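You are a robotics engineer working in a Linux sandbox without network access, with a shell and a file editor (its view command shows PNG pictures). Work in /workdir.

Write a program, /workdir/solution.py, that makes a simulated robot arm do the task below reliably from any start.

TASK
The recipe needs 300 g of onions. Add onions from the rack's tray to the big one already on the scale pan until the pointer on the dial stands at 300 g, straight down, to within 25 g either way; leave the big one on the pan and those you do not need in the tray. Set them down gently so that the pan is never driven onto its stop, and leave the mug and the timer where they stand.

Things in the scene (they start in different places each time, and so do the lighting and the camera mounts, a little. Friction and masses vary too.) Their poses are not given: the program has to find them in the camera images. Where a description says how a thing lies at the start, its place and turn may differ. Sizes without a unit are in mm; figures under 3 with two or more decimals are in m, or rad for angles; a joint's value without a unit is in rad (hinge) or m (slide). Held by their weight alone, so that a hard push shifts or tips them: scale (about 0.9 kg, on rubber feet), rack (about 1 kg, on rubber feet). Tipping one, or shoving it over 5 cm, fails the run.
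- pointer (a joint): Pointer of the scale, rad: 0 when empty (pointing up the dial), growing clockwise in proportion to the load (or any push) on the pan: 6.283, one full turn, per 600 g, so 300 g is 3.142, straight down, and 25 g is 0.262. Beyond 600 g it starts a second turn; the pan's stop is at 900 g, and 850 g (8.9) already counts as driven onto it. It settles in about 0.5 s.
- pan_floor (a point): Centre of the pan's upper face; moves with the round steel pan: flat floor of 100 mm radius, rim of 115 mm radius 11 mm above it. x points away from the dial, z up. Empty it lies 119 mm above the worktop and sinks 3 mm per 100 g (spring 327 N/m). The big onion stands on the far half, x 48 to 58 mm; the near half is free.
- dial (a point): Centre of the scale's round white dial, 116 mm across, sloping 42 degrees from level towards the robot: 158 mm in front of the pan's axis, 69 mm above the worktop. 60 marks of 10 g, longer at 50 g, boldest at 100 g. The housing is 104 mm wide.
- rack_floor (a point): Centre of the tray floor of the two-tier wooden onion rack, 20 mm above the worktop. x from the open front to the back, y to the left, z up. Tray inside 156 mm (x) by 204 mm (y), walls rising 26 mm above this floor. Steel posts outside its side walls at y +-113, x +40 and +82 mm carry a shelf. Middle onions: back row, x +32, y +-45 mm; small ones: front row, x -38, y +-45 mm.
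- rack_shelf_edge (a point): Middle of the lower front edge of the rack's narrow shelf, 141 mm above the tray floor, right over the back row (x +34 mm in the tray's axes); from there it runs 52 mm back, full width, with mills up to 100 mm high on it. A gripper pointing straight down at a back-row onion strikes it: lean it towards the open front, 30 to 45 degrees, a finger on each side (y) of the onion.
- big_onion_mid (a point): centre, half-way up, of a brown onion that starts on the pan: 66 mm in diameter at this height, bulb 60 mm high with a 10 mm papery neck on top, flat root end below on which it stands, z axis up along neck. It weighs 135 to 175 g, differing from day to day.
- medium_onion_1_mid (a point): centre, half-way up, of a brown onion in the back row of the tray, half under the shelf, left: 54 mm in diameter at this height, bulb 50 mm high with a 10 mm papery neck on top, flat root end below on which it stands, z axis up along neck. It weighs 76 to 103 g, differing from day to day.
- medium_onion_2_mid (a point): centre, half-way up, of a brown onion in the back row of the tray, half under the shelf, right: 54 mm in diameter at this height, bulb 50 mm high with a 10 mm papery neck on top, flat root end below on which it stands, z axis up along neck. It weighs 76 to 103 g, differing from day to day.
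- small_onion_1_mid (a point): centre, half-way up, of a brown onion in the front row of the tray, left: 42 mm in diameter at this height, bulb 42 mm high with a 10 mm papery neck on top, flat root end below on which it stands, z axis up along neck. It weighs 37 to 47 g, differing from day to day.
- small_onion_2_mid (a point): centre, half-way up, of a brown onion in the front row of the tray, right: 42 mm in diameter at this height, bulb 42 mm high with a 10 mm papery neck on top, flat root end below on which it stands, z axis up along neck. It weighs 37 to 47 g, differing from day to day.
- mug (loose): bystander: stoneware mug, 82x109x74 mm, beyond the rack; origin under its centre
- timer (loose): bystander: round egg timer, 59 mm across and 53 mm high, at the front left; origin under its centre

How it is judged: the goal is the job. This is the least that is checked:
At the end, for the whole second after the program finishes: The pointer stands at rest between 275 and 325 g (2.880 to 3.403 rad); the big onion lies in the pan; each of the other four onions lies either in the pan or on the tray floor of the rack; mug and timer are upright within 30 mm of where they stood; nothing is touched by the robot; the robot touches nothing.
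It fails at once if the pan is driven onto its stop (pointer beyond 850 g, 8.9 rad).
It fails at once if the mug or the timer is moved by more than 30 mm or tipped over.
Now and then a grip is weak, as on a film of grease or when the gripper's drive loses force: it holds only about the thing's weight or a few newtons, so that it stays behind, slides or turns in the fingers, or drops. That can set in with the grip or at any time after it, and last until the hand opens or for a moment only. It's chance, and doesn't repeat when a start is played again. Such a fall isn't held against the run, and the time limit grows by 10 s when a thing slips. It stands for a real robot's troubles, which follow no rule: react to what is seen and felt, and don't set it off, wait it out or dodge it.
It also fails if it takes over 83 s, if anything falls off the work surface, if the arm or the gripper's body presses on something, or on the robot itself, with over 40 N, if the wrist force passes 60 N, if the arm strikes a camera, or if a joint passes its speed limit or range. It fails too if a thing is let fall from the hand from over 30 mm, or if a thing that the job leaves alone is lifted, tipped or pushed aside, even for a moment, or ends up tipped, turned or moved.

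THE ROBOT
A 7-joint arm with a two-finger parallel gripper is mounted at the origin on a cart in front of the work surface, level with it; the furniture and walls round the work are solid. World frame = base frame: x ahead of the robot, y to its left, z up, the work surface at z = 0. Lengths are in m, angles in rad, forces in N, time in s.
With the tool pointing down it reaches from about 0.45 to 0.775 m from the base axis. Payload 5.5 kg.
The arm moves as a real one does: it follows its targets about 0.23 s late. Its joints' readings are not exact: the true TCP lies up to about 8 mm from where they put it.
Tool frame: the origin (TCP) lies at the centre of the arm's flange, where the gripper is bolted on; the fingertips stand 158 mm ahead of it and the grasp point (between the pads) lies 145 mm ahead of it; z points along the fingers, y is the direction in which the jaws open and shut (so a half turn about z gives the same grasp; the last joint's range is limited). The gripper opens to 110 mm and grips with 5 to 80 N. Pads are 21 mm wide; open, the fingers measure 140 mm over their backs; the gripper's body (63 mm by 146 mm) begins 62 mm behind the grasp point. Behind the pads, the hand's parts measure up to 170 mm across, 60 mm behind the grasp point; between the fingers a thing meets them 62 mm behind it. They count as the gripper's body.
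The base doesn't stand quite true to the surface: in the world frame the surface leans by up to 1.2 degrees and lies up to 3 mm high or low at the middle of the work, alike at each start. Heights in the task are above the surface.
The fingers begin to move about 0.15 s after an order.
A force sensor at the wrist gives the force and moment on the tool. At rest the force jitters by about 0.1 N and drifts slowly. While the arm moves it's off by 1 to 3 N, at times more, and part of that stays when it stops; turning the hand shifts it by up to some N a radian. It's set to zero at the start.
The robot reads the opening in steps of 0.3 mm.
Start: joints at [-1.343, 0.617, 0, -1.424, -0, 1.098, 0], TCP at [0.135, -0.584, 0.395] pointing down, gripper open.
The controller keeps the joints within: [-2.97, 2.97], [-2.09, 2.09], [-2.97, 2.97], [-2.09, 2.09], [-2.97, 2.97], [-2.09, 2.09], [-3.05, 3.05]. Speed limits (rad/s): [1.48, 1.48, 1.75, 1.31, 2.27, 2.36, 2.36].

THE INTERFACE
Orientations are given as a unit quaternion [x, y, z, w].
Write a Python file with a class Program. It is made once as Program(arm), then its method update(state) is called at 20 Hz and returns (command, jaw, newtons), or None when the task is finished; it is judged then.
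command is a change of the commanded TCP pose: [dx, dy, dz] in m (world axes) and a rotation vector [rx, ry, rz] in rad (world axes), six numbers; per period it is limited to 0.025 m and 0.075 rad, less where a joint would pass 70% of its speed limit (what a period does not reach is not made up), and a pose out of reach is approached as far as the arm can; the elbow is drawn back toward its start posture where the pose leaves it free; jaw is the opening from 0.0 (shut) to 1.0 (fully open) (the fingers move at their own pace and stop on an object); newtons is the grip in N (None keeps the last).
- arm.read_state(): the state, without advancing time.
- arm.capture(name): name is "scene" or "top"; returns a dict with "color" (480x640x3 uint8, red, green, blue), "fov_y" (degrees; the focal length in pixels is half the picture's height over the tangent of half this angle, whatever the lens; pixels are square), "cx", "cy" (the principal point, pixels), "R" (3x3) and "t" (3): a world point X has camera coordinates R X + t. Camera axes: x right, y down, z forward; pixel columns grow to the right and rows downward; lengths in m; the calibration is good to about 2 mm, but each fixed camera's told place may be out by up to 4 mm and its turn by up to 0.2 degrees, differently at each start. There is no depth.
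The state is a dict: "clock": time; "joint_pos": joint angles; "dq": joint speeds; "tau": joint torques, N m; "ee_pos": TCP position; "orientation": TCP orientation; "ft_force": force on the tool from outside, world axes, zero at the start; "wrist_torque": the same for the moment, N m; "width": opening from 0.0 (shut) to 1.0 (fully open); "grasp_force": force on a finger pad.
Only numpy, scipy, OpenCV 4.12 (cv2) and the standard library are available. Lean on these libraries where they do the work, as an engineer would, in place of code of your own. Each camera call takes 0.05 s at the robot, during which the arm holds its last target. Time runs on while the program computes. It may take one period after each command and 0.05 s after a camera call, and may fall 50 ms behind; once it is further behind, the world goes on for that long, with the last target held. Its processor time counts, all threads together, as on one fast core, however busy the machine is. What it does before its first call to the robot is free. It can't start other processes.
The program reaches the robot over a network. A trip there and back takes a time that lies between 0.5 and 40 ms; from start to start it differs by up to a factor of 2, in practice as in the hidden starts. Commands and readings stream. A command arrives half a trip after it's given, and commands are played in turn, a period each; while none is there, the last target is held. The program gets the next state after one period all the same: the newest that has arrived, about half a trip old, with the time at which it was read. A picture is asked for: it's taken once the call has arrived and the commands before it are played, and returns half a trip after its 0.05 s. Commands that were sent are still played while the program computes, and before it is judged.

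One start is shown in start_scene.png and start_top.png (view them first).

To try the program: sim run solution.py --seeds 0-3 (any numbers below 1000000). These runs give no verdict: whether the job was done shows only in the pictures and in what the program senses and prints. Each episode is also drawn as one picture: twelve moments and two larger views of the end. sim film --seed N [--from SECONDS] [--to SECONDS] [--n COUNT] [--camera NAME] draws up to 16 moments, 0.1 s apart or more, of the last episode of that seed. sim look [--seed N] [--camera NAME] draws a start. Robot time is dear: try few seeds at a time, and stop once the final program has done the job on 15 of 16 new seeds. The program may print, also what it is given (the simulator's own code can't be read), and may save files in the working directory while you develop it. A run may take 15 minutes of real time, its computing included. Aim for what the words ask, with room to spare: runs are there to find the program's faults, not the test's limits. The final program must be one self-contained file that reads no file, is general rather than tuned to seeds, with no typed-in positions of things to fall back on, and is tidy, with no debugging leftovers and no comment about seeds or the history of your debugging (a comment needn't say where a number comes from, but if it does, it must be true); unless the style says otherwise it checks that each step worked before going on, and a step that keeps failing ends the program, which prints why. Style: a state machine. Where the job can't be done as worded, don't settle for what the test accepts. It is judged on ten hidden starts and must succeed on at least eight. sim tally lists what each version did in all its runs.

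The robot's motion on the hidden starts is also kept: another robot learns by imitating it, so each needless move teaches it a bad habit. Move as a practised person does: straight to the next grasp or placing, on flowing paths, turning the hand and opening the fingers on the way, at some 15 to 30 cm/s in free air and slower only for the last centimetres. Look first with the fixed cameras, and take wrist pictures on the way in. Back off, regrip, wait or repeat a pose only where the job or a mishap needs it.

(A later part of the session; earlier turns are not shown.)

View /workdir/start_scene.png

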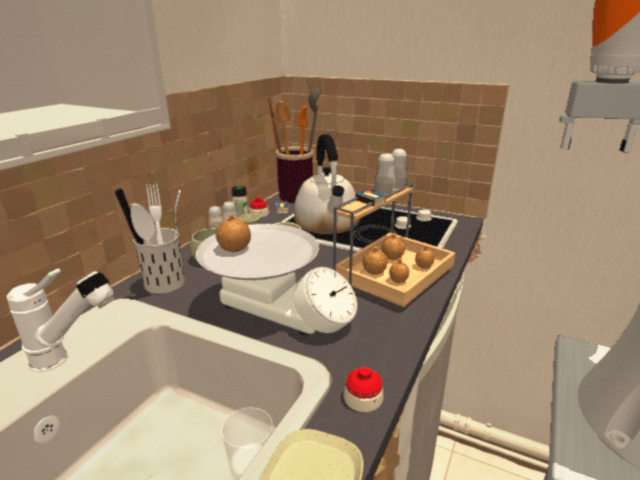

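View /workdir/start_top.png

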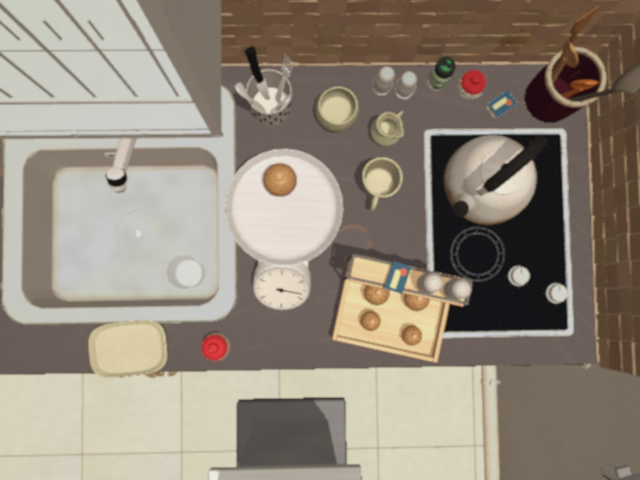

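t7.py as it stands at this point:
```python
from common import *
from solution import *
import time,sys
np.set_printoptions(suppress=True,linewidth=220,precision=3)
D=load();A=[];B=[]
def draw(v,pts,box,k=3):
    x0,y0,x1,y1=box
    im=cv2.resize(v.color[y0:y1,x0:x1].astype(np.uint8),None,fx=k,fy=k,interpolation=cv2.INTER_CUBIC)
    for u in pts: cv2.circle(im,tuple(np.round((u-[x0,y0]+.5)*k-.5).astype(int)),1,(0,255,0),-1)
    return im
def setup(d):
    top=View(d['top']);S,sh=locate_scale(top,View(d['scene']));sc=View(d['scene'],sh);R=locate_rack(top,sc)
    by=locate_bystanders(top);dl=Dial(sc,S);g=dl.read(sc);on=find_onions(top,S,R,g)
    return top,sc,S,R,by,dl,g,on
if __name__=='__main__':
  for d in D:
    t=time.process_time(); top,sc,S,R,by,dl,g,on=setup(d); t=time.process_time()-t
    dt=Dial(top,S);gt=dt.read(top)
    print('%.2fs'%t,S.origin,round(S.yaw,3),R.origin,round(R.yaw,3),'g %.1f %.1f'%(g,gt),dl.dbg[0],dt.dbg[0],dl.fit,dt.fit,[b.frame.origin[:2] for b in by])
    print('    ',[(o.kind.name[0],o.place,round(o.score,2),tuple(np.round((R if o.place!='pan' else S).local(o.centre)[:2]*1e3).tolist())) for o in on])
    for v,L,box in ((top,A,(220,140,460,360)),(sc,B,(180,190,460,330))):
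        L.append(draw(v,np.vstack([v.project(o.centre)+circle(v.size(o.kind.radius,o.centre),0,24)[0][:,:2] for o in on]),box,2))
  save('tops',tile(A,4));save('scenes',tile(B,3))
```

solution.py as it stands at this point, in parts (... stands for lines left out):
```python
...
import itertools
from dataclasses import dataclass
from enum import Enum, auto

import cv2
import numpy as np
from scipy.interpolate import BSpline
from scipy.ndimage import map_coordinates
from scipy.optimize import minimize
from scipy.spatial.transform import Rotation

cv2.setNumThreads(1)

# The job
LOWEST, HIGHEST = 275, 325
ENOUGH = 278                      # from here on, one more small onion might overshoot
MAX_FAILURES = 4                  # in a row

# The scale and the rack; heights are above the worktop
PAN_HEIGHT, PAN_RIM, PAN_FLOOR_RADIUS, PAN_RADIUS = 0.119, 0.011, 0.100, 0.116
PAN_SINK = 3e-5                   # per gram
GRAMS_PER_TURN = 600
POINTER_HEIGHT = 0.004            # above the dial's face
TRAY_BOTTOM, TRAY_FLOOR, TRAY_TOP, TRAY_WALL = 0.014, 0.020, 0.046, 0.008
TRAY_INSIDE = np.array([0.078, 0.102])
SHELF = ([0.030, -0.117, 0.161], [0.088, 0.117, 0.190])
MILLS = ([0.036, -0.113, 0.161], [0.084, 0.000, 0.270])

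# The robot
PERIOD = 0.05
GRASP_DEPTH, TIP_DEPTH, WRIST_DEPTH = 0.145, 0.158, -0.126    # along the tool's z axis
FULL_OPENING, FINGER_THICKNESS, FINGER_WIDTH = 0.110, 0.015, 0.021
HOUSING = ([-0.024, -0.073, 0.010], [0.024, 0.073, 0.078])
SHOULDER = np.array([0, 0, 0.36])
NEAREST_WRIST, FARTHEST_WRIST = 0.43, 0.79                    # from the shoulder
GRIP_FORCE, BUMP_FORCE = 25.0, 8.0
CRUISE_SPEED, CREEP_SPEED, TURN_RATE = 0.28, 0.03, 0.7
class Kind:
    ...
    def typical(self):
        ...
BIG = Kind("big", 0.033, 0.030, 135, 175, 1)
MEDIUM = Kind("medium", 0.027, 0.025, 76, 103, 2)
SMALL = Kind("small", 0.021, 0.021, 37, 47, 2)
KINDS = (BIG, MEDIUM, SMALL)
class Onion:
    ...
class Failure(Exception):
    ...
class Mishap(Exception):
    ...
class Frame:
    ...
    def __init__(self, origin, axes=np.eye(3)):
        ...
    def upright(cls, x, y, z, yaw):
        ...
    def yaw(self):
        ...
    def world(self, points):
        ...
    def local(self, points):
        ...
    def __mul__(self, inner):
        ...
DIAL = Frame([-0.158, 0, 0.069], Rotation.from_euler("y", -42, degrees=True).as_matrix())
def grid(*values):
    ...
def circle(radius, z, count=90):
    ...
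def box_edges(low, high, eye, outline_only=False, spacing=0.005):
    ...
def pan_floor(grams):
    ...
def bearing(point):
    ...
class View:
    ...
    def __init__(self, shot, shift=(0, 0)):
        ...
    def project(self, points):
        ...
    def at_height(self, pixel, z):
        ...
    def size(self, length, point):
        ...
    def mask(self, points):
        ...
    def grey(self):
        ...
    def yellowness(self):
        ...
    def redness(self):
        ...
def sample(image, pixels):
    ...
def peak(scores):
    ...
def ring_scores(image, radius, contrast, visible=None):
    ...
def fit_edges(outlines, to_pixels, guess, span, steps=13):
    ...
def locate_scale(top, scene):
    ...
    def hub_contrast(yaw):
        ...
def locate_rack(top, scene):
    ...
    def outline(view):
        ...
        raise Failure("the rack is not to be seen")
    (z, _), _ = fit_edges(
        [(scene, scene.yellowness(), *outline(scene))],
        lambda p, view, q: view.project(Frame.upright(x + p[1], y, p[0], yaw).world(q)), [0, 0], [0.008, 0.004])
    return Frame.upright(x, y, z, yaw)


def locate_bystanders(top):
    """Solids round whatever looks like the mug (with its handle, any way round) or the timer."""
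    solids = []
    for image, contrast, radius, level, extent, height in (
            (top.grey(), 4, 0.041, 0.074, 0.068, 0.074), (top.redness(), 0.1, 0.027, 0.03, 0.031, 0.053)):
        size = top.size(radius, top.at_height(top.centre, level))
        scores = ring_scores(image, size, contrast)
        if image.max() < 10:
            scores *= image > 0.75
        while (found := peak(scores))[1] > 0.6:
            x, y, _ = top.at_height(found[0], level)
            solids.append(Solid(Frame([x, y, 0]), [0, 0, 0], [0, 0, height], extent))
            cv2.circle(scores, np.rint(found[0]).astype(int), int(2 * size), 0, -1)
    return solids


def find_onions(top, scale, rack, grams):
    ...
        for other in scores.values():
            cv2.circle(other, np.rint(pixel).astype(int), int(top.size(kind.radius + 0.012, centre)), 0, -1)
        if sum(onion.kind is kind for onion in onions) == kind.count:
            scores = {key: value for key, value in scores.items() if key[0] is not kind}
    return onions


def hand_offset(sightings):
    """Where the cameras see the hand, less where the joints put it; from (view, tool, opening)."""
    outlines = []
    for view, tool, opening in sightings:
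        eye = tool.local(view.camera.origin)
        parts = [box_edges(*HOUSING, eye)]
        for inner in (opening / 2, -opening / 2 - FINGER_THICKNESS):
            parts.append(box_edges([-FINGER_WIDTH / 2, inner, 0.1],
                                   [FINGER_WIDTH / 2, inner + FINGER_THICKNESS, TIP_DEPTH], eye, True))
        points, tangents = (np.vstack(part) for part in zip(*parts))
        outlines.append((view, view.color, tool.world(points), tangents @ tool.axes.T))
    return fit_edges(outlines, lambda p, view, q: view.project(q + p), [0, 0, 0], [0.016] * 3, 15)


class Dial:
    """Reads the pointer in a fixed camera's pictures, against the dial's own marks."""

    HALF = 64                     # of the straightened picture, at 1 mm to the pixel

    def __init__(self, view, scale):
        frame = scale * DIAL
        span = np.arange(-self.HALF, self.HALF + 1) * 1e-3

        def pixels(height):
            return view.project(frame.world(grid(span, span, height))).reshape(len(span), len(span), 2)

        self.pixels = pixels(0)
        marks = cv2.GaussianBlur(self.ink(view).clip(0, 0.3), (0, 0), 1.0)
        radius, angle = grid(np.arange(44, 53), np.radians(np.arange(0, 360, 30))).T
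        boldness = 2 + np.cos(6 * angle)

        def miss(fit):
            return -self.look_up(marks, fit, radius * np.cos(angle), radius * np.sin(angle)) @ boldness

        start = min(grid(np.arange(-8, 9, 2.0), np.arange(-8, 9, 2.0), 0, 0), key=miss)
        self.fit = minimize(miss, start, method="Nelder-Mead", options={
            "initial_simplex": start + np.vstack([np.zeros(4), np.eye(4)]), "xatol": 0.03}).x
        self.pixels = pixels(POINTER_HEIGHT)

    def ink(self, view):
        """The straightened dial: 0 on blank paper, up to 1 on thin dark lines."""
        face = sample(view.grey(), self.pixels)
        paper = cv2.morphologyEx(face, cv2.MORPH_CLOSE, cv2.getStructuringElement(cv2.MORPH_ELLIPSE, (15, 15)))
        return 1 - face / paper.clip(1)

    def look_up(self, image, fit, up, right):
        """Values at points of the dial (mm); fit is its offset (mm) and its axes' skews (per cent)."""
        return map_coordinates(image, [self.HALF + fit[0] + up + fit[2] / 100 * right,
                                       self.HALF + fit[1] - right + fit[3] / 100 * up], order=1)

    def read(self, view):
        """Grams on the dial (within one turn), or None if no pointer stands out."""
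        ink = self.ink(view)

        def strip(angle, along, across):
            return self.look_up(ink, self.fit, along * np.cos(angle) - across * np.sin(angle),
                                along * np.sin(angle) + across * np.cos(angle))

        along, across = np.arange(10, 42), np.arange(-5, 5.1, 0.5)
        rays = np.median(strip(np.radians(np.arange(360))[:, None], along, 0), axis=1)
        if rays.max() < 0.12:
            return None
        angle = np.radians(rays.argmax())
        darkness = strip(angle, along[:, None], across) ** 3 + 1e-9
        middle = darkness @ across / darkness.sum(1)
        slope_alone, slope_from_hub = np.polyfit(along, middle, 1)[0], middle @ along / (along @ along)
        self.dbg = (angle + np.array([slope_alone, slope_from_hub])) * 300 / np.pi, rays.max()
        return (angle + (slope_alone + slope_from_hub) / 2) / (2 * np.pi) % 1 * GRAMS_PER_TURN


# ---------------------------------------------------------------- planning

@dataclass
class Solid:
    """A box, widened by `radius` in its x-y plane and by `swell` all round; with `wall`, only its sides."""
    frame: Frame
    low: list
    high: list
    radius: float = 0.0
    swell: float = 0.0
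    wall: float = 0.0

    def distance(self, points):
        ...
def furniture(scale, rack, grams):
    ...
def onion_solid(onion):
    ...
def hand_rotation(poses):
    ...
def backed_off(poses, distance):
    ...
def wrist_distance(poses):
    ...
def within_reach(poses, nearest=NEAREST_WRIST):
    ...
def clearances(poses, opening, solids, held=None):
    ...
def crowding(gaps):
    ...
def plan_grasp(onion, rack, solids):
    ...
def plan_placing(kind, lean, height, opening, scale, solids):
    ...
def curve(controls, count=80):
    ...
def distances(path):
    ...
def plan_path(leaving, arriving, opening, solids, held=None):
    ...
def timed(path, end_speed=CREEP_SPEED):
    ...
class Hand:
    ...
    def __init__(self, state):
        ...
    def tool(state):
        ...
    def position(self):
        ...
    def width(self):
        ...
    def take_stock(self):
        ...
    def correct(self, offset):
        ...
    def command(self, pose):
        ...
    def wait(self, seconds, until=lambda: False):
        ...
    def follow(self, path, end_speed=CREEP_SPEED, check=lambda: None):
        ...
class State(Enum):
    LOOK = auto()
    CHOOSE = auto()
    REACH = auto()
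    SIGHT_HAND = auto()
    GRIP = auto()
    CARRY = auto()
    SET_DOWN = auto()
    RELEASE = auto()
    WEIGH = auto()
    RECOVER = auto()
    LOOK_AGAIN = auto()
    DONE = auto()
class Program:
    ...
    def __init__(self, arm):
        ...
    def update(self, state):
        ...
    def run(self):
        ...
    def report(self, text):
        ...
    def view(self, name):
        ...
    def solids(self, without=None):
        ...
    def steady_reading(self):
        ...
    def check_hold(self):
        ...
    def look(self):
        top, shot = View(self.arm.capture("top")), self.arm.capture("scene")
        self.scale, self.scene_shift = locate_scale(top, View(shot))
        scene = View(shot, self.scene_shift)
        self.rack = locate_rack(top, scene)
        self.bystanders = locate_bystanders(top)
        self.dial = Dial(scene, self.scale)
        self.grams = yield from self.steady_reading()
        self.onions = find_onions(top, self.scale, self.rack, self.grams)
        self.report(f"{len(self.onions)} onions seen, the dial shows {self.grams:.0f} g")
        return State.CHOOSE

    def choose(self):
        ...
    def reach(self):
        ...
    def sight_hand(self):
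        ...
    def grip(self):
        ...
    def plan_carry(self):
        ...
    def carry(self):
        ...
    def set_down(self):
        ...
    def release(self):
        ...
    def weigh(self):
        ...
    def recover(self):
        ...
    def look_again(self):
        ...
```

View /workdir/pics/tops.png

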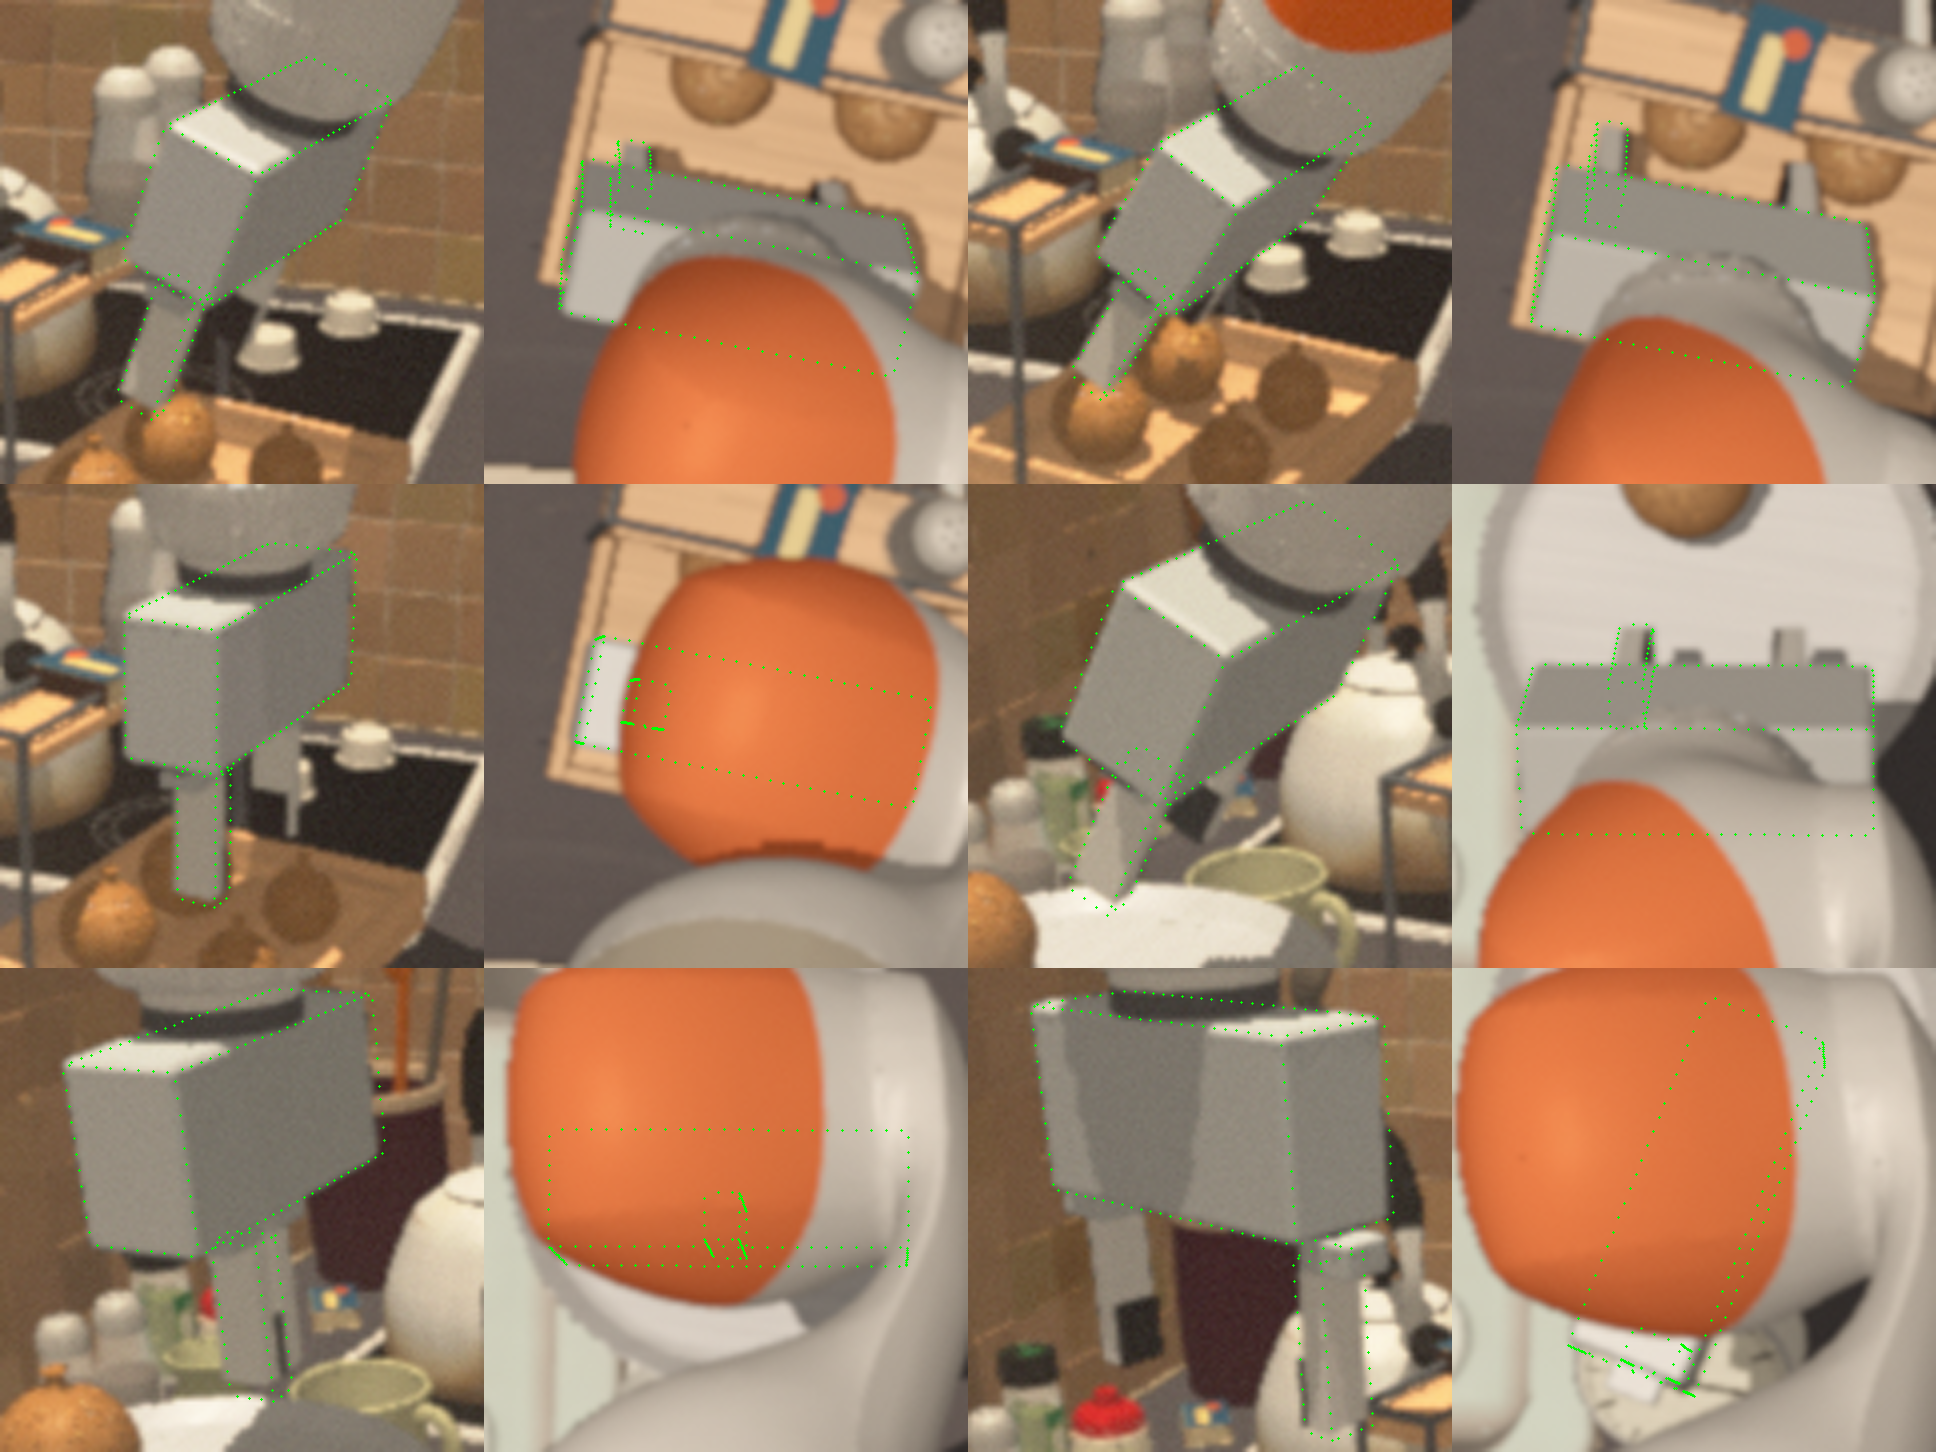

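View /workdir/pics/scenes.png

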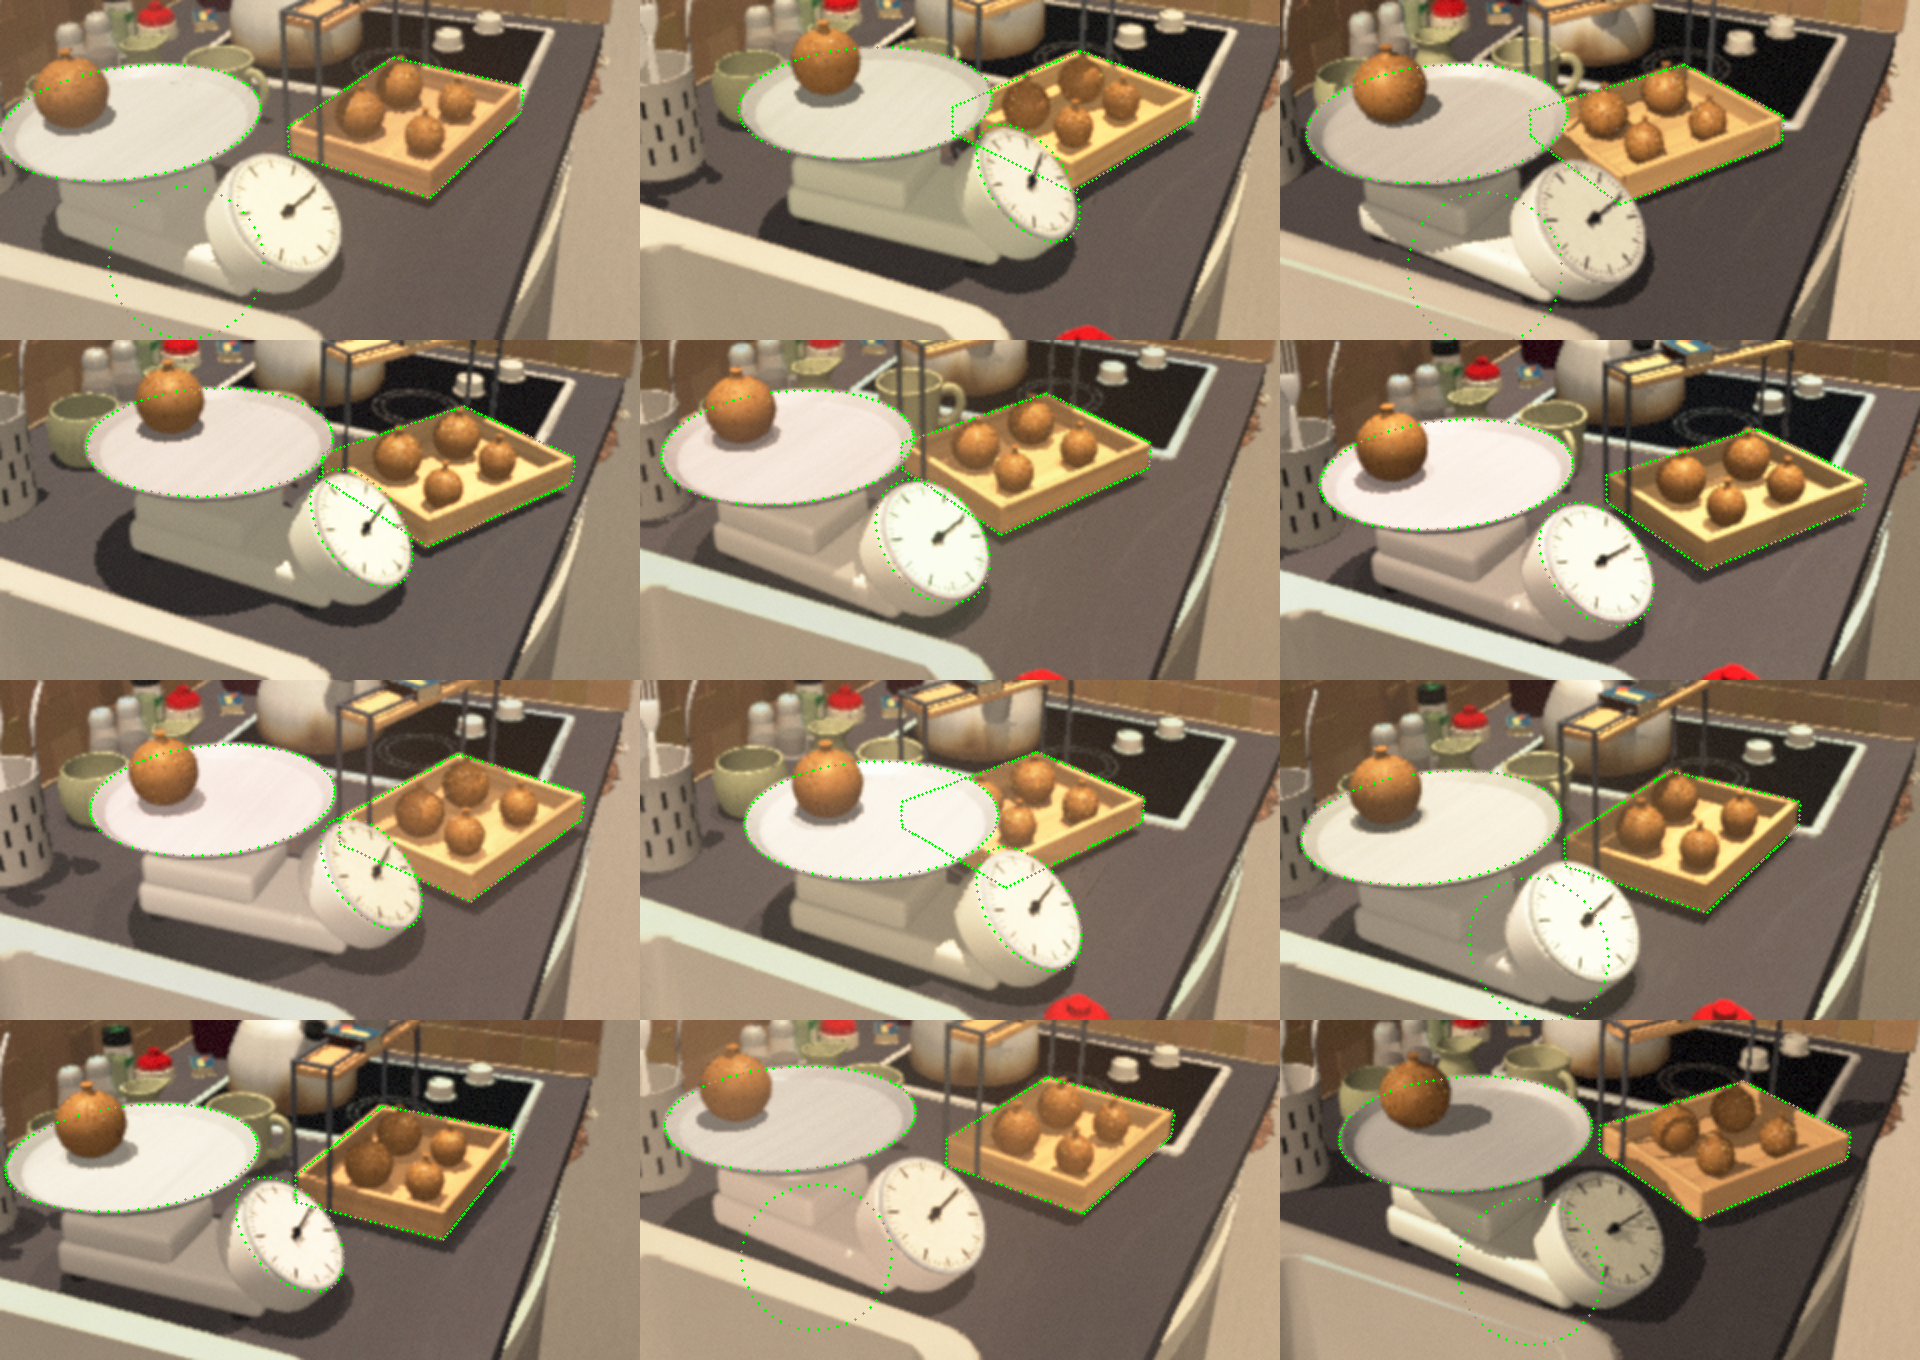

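```bash
cd /workdir; python3 - <<'E'
s=open('solution.py').read()
a=s.index("def locate_bystanders"); b=s.index("def hand_offset")
s=s[:a]+'''def locate_bystanders(top, scale):
    """Solids round whatever looks like the mug (with its handle, any way round) or the timer."""
    redness, solids = top.redness(), []
    for image, contrast, radius, level, extent, height in (
            (top.grey(), 4, 0.041, 0.074, 0.068, 0.074),
            (redness.clip(0.6), 0.1, 0.027, 0.030, 0.031, 0.053)):
        size = top.size(radius, top.at_height(top.centre, level))
        scores = ring_scores(image, size, contrast) * (1 - top.mask((scale * DIAL).world(circle(0.06, 0)[0])))
        while (found := peak(scores))[1] > 0.6:
            x, y, _ = top.at_height(found[0], level)
            solids.append(Solid(Frame([x, y, 0]), [0, 0, 0], [0, 0, height], extent))
            cv2.circle(scores, np.rint(found[0]).astype(int), int(2 * size), 0, -1)
    return solids


def find_onions(top, scale, rack, grams):
    """The onions that can be seen from above: in the pan, in the tray or on the worktop nearby."""
    middle, pan_z, table_z = (scale.origin + rack.origin) / 2, pan_floor(grams), rack.origin[2]
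    nearby = top.mask(middle + circle(0.3, 0)[0])
    in_pan = top.mask(scale.world(circle(PAN_FLOOR_RADIUS, pan_z + SMALL.mid_height)[0]))
    pan = top.mask(scale.world(circle(PAN_RADIUS, pan_z + PAN_RIM)[0]))
    shelf, mills = (top.mask(rack.world(grid(*zip(*box)))) for box in (SHELF, MILLS))
    uncovered = cv2.erode((1 - pan) * (1 - shelf) * (1 - mills), np.ones((3, 3)))
    redness = top.redness()
    brown = (redness > 0.2) & (redness < 0.58) & (top.color[..., 0] > 1.6 * top.color[..., 2])

    scores = {}
    for kinds, floor, visible, region in ((KINDS, pan_z, pan, in_pan),
                                          ((MEDIUM, SMALL), table_z, uncovered, nearby * (1 - in_pan))):
        column, row, columns, rows = cv2.boundingRect(region.astype(np.uint8))
        crop = np.s_[max(row - 20, 0):row + rows + 20, max(column - 20, 0):column + columns + 20]
        for kind in kinds:
            size = top.size(kind.radius, middle + [0, 0, floor + kind.mid_height])
            box = (int(1.4 * size) | 1,) * 2
            filled = cv2.blur(brown[crop] * visible[crop], box) > 0.6 * cv2.blur(visible[crop], box) + 0.02
            scores[kind, floor] = np.zeros_like(region)
            scores[kind, floor][crop] = ring_scores(redness[crop], size, 0.015, visible[crop]) * region[crop] * filled

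    onions = []
    while scores:
        kind, floor = max(scores, key=lambda key: scores[key].max())
        pixel, score = peak(scores[kind, floor])
        if score < 0.55:
            break
        if floor == pan_z:
            place = "pan"
        elif all(abs(rack.local(top.at_height(pixel, TRAY_TOP))[:2]) < TRAY_INSIDE):
            place, floor = "tray", floor + TRAY_FLOOR
        else:
            place = "worktop"
        onions.append(Onion(kind, top.at_height(pixel, floor + kind.mid_height), place))
        onions[-1].score = score
        for other in scores.values():
            cv2.circle(other, np.rint(pixel).astype(int), int(top.size(kind.radius + 0.012, onions[-1].centre)), 0, -1)
        if sum(onion.kind is kind for onion in onions) == kind.count:
            scores = {key: value for key, value in scores.items() if key[0] is not kind}
    return onions


'''+s[b:]
a=s.index("class Dial:"); b=s.index("# ---------------------------------------------------------------- planning")
s=s[:a]+'''class Dial:
    """Reads the pointer in a fixed camera's pictures, against the dial's own marks.

    Lengths on the dial are in mm; angles run clockwise from its zero.
    """

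    HALF = 64                     # of the straightened picture, at 1 mm to the pixel
    ACROSS = np.arange(-5, 5.1, 0.5)

    def __init__(self, view, scale):
        span = np.arange(-self.HALF, self.HALF + 1) * 1e-3
        face, self.pixels = (
            view.project((scale * DIAL).world(grid(span, -span, height))).reshape(len(span), len(span), 2)
            for height in (0, POINTER_HEIGHT))
        ink = self.ink(view, face).clip(0, 0.4)
        angles, along = np.radians(np.arange(0, 360, 30)), np.arange(43, 51)
        self.axes, self.hub = np.eye(2), np.zeros(2)

        def boldness(hub):
            return self.strip(ink, angles[::2, None], along, 0, hub).sum()

        self.hub = max(self.HALF + grid(*[np.arange(-8, 9, 2.0)] * 2), key=boldness)
        sin, cos, radius = np.sin(angles), np.cos(angles), along.mean()
        effects = np.column_stack([-sin, cos, -radius * sin * sin, radius * cos * cos])
        for _ in range(3):
            marks = self.strip(ink, angles[:, None, None], along[:, None], self.ACROSS, self.hub).mean(1)
            marks -= marks.min(1, keepdims=True)
            weights = marks.max(1)
            up, right, tilt, slant = np.linalg.lstsq(effects * weights[:, None], self.middle(marks) * weights)[0]
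            self.hub, self.axes = self.hub + [up, right], self.axes + [[0, tilt], [slant, 0]]

    @staticmethod
    def ink(view, pixels):
        """The straightened dial: 0 on blank paper, up to 1 on thin dark lines."""
        face = sample(view.grey(), pixels)
        paper = cv2.morphologyEx(face, cv2.MORPH_CLOSE, cv2.getStructuringElement(cv2.MORPH_ELLIPSE, (15, 15)))
        return 1 - face / paper.clip(1)

    def strip(self, ink, angle, along, across, hub):
        """The ink along and across a ray from the hub."""
        sin, cos = np.sin(angle), np.cos(angle)
        points = np.stack([along * cos - across * sin, along * sin + across * cos], -1) @ self.axes.T + hub
        return map_coordinates(ink, np.moveaxis(points, -1, 0), order=1)

    def middle(self, strips):
        """Where the line lies in each cross-section."""
        darkness = strips ** 3 + 1e-9
        return darkness @ self.ACROSS / darkness.sum(1)

    def read(self, view):
        """Grams on the dial (within one turn), or None if no pointer stands out."""
        ink, along = self.ink(view, self.pixels), np.arange(10, 42)
        rays = np.median(self.strip(ink, np.radians(np.arange(360))[:, None], along, 0, self.hub), axis=1)
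        if rays.max() < 0.12:
            return None
        angle = np.radians(rays.argmax())
        middle = self.middle(self.strip(ink, angle, along[:, None], self.ACROSS, self.hub))
        slope_alone, slope_from_hub = np.polyfit(along, middle, 1)[0], middle @ along / (along @ along)
        self.dbg = (angle + np.array([slope_alone, slope_from_hub])) * 300 / np.pi, rays.max()
        return (angle + (slope_alone + slope_from_hub) / 2) / (2 * np.pi) % 1 * GRAMS_PER_TURN


'''+s[b:]
s=s.replace("locate_bystanders(top)\n","locate_bystanders(top, self.scale)\n").replace("from scipy.optimize import minimize\n","").replace("POINTER_HEIGHT = 0.004","POINTER_HEIGHT = 0.002")
open('solution.py','w').write(s)
E
sed -i 's/locate_bystanders(top)/locate_bystanders(top,S)/;s/dl.fit,dt.fit/dl.hub-64,dl.axes.ravel()[1:3],dt.hub-64,dt.axes.ravel()[1:3]/;s/,\[b.frame.origin\[:2\] for b in by\]/,len(by)/' t7.py; python3 t7.py; python3 -m cProfile -s cumtime t7.py | grep solution.py | head -16
```

View /workdir/pics/tops.png

View /workdir/pics/scenes.png

```text
0.61s [0.697 0.03  0.   ] -0.131 [ 0.517 -0.224 -0.003] -0.21 g 154.0 154.6 [151.838 156.096] [154.152 155.046] [-1.45   3.304] [0.009 0.001] [-2.987  0.725] [ 0.016 -0.011] 3
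     [('b', 'pan', 0.97, (53.0, 19.0)), ('m', 'tray', 0.92, (38.0, -45.0)), ('m', 'tray', 0.91, (38.0, 41.0)), ('s', 'tray', 0.91, (-42.0, 41.0)), ('s', 'tray', 0.9, (-35.0, -46.0))]
0.61s [0.658 0.012 0.   ] 0.052 [ 0.529 -0.215 -0.005] -0.365 g 140.1 136.2 [138.498 141.686] [134.941 137.509] [ 0.478 -2.583] [0.01  0.031] [-2.173 -0.226] [-0.001 -0.003] 4
     [('b', 'pan', 0.97, (54.0, -18.0)), ('s', 'tray', 0.93, (-31.0, -44.0)), ('s', 'tray', 0.93, (-33.0, 42.0)), ('m', 'tray', 0.91, (33.0, 46.0)), ('m', 'tray', 0.91, (29.0, -47.0))]
0.61s [0.677 0.03  0.   ] -0.122 [ 0.556 -0.199 -0.002] -0.547 g 155.0 154.8 [152.952 156.962] [154.34  155.184] [-2.282  4.365] [ 0.012 -0.001] [-2.796  0.684] [ 0.019 -0.012] 4
     [('b', 'pan', 0.96, (51.0, 9.0)), ('s', 'tray', 0.92, (-38.0, -42.0)), ('s', 'tray', 0.92, (-39.0, 46.0)), ('m', 'tray', 0.92, (33.0, 46.0)), ('m', 'tray', 0.91, (40.0, -44.0))]
0.61s [ 0.662 -0.016  0.   ] -0.017 [ 0.489 -0.23  -0.003] -0.491 g 148.1 147.0 [146.46  149.678] [147.559 146.392] [-2.116  1.253] [0.004 0.015] [-3.623  0.233] [ 0.005 -0.003] 4
     [('b', 'pan', 0.96, (55.0, -15.0)), ('m', 'tray', 0.95, (34.0, 46.0)), ('s', 'tray', 0.94, (-32.0, -44.0)), ('m', 'tray', 0.94, (31.0, -44.0)), ('s', 'tray', 0.94, (-42.0, 49.0))]
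0.60s [0.706 0.035 0.   ] -0.122 [ 0.555 -0.194 -0.002] -0.487 g 154.3 154.5 [152.177 156.377] [153.625 155.371] [-0.662  3.142] [ 0.01  -0.007] [-1.088  1.573] [ 0.018 -0.012] 4
     [('s', 'tray', 0.97, (-34.0, 49.0)), ('s', 'tray', 0.97, (-38.0, -44.0)), ('b', 'pan', 0.97, (56.0, 2.0)), ('m', 'tray', 0.95, (39.0, -41.0)), ('m', 'tray', 0.94, (33.0, 47.0))]
0.61s [0.702 0.039 0.   ] -0.079 [ 0.5   -0.196 -0.001] -0.55 g 167.9 168.1 [165.852 170.035] [168.332 167.859] [-0.367  3.28 ] [ 0.002 -0.001] [-1.224  0.594] [ 0.013 -0.007] 4
     [('s', 'tray', 0.98, (-37.0, 45.0)), ('s', 'tray', 0.97, (-35.0, -41.0)), ('b', 'pan', 0.97, (48.0, 21.0)), ('m', 'tray', 0.96, (33.0, 49.0)), ('m', 'tray', 0.96, (33.0, -45.0))]
0.61s [ 0.667 -0.003  0.   ] 0.035 [ 0.477 -0.211 -0.004] -0.348 g 148.5 149.8 [146.469 150.437] [150.459 149.043] [-1.756  2.038] [0.008 0.019] [-2.576  0.783] [ 0.008 -0.01 ] 4
     [('s', 'tray', 0.97, (-34.0, 46.0)), ('s', 'tray', 0.96, (-41.0, -46.0)), ('b', 'pan', 0.95, (48.0, 9.0)), ('m', 'tray', 0.81, (28.0, -46.0)), ('m', 'tray', 0.8, (30.0, 42.0))]
0.61s [0.63  0.026 0.   ] 0.009 [ 0.578 -0.209 -0.001] -0.384 g 152.2 154.0 [151.249 153.237] [154.372 153.706] [-1.542  2.542] [0.002 0.004] [-1.757  0.9  ] [ 0.022 -0.011] 4
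     [('s', 'tray', 0.97, (-44.0, -48.0)), ('s', 'tray', 0.97, (-33.0, 42.0)), ('b', 'pan', 0.97, (50.0, 1.0)), ('m', 'tray', 0.96, (30.0, -45.0)), ('m', 'tray', 0.96, (31.0, 42.0))]
0.63s [0.695 0.041 0.   ] -0.087 [ 0.543 -0.205 -0.003] -0.163 g 150.9 151.2 [149.268 152.519] [151.592 150.713] [-1.193  1.833] [0.005 0.001] [-2.003  1.025] [ 0.011 -0.01 ] 4
     [('b', 'pan', 0.97, (55.0, -1.0)), ('m', 'tray', 0.97, (31.0, 46.0)), ('s', 'tray', 0.96, (-43.0, -44.0)), ('m', 'tray', 0.96, (42.0, -42.0)), ('s', 'tray', 0.96, (-41.0, 43.0))]
0.61s [0.704 0.025 0.   ] 0.017 [ 0.513 -0.227 -0.005] -0.115 g 143.4 141.4 [141.616 145.208] [139.881 142.966] [-2.079  1.409] [0.012 0.021] [-2.147 -0.544] [ 0.007 -0.003] 4
     [('s', 'tray', 0.96, (-41.0, 48.0)), ('b', 'pan', 0.96, (48.0, -1.0)), ('s', 'tray', 0.91, (-33.0, -41.0)), ('m', 'tray', 0.88, (32.0, -44.0)), ('m', 'tray', 0.87, (28.0, 48.0))]
0.62s [0.713 0.031 0.   ] -0.105 [ 0.534 -0.23  -0.005] -0.15 g 141.7 139.7 [140.248 143.094] [139.296 140.066] [-1.389  1.849] [0.007 0.009] [-3.121  0.658] [ 0.014 -0.008] 2
     [('b', 'pan', 0.96, (51.0, 20.0)), ('m', 'tray', 0.93, (35.0, 48.0)), ('s', 'tray', 0.92, (-41.0, 49.0)), ('m', 'tray', 0.92, (29.0, -42.0)), ('s', 'tray', 0.92, (-36.0, -46.0))]
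0.61s [0.66  0.032 0.   ] -0.131 [ 0.488 -0.217 -0.   ] -0.506 g 161.5 164.4 [161.384 161.609] [163.746 165.014] [-0.387  4.506] [ 0.01  -0.002] [-2.141  1.186] [ 0.026 -0.012] 3
     [('b', 'pan', 0.94, (58.0, 7.0)), ('s', 'tray', 0.92, (-38.0, -46.0)), ('m', 'tray', 0.92, (37.0, 43.0)), ('s', 'tray', 0.91, (-32.0, 42.0)), ('m', 'tray', 0.91, (36.0, -46.0))]
       96    0.165    0.002    3.645    0.038 solution.py:200(ring_scores)
       12    0.073    0.006    2.171    0.181 solution.py:268(locate_rack)
       12    0.009    0.001    1.891    0.158 solution.py:246(locate_scale)
       12    0.015    0.001    1.687    0.141 solution.py:300(locate_bystanders)
       12    0.092    0.008    1.105    0.092 solution.py:315(find_onions)
     2160    0.017    0.000    0.500    0.000 solution.py:259(hub_contrast)
     6480    0.013    0.000    0.350    0.000 solution.py:261(<genexpr>)
       24    0.006    0.000    0.323    0.013 solution.py:382(__init__)
       60    0.102    0.002    0.276    0.005 solution.py:214(fit_edges)
     4512    0.068    0.000    0.259    0.000 solution.py:118(circle)
     2064    0.061    0.000    0.198    0.000 solution.py:411(strip)
        1    0.001    0.001    0.181    0.181 solution.py:1(<module>)
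     1944    0.004    0.000    0.157    0.000 solution.py:391(boldness)
       24    0.068    0.003    0.145    0.006 solution.py:182(redness)
     4848    0.067    0.000    0.121    0.000 solution.py:159(project)
     2760    0.085    0.000    0.120    0.000 solution.py:91(upright)
```

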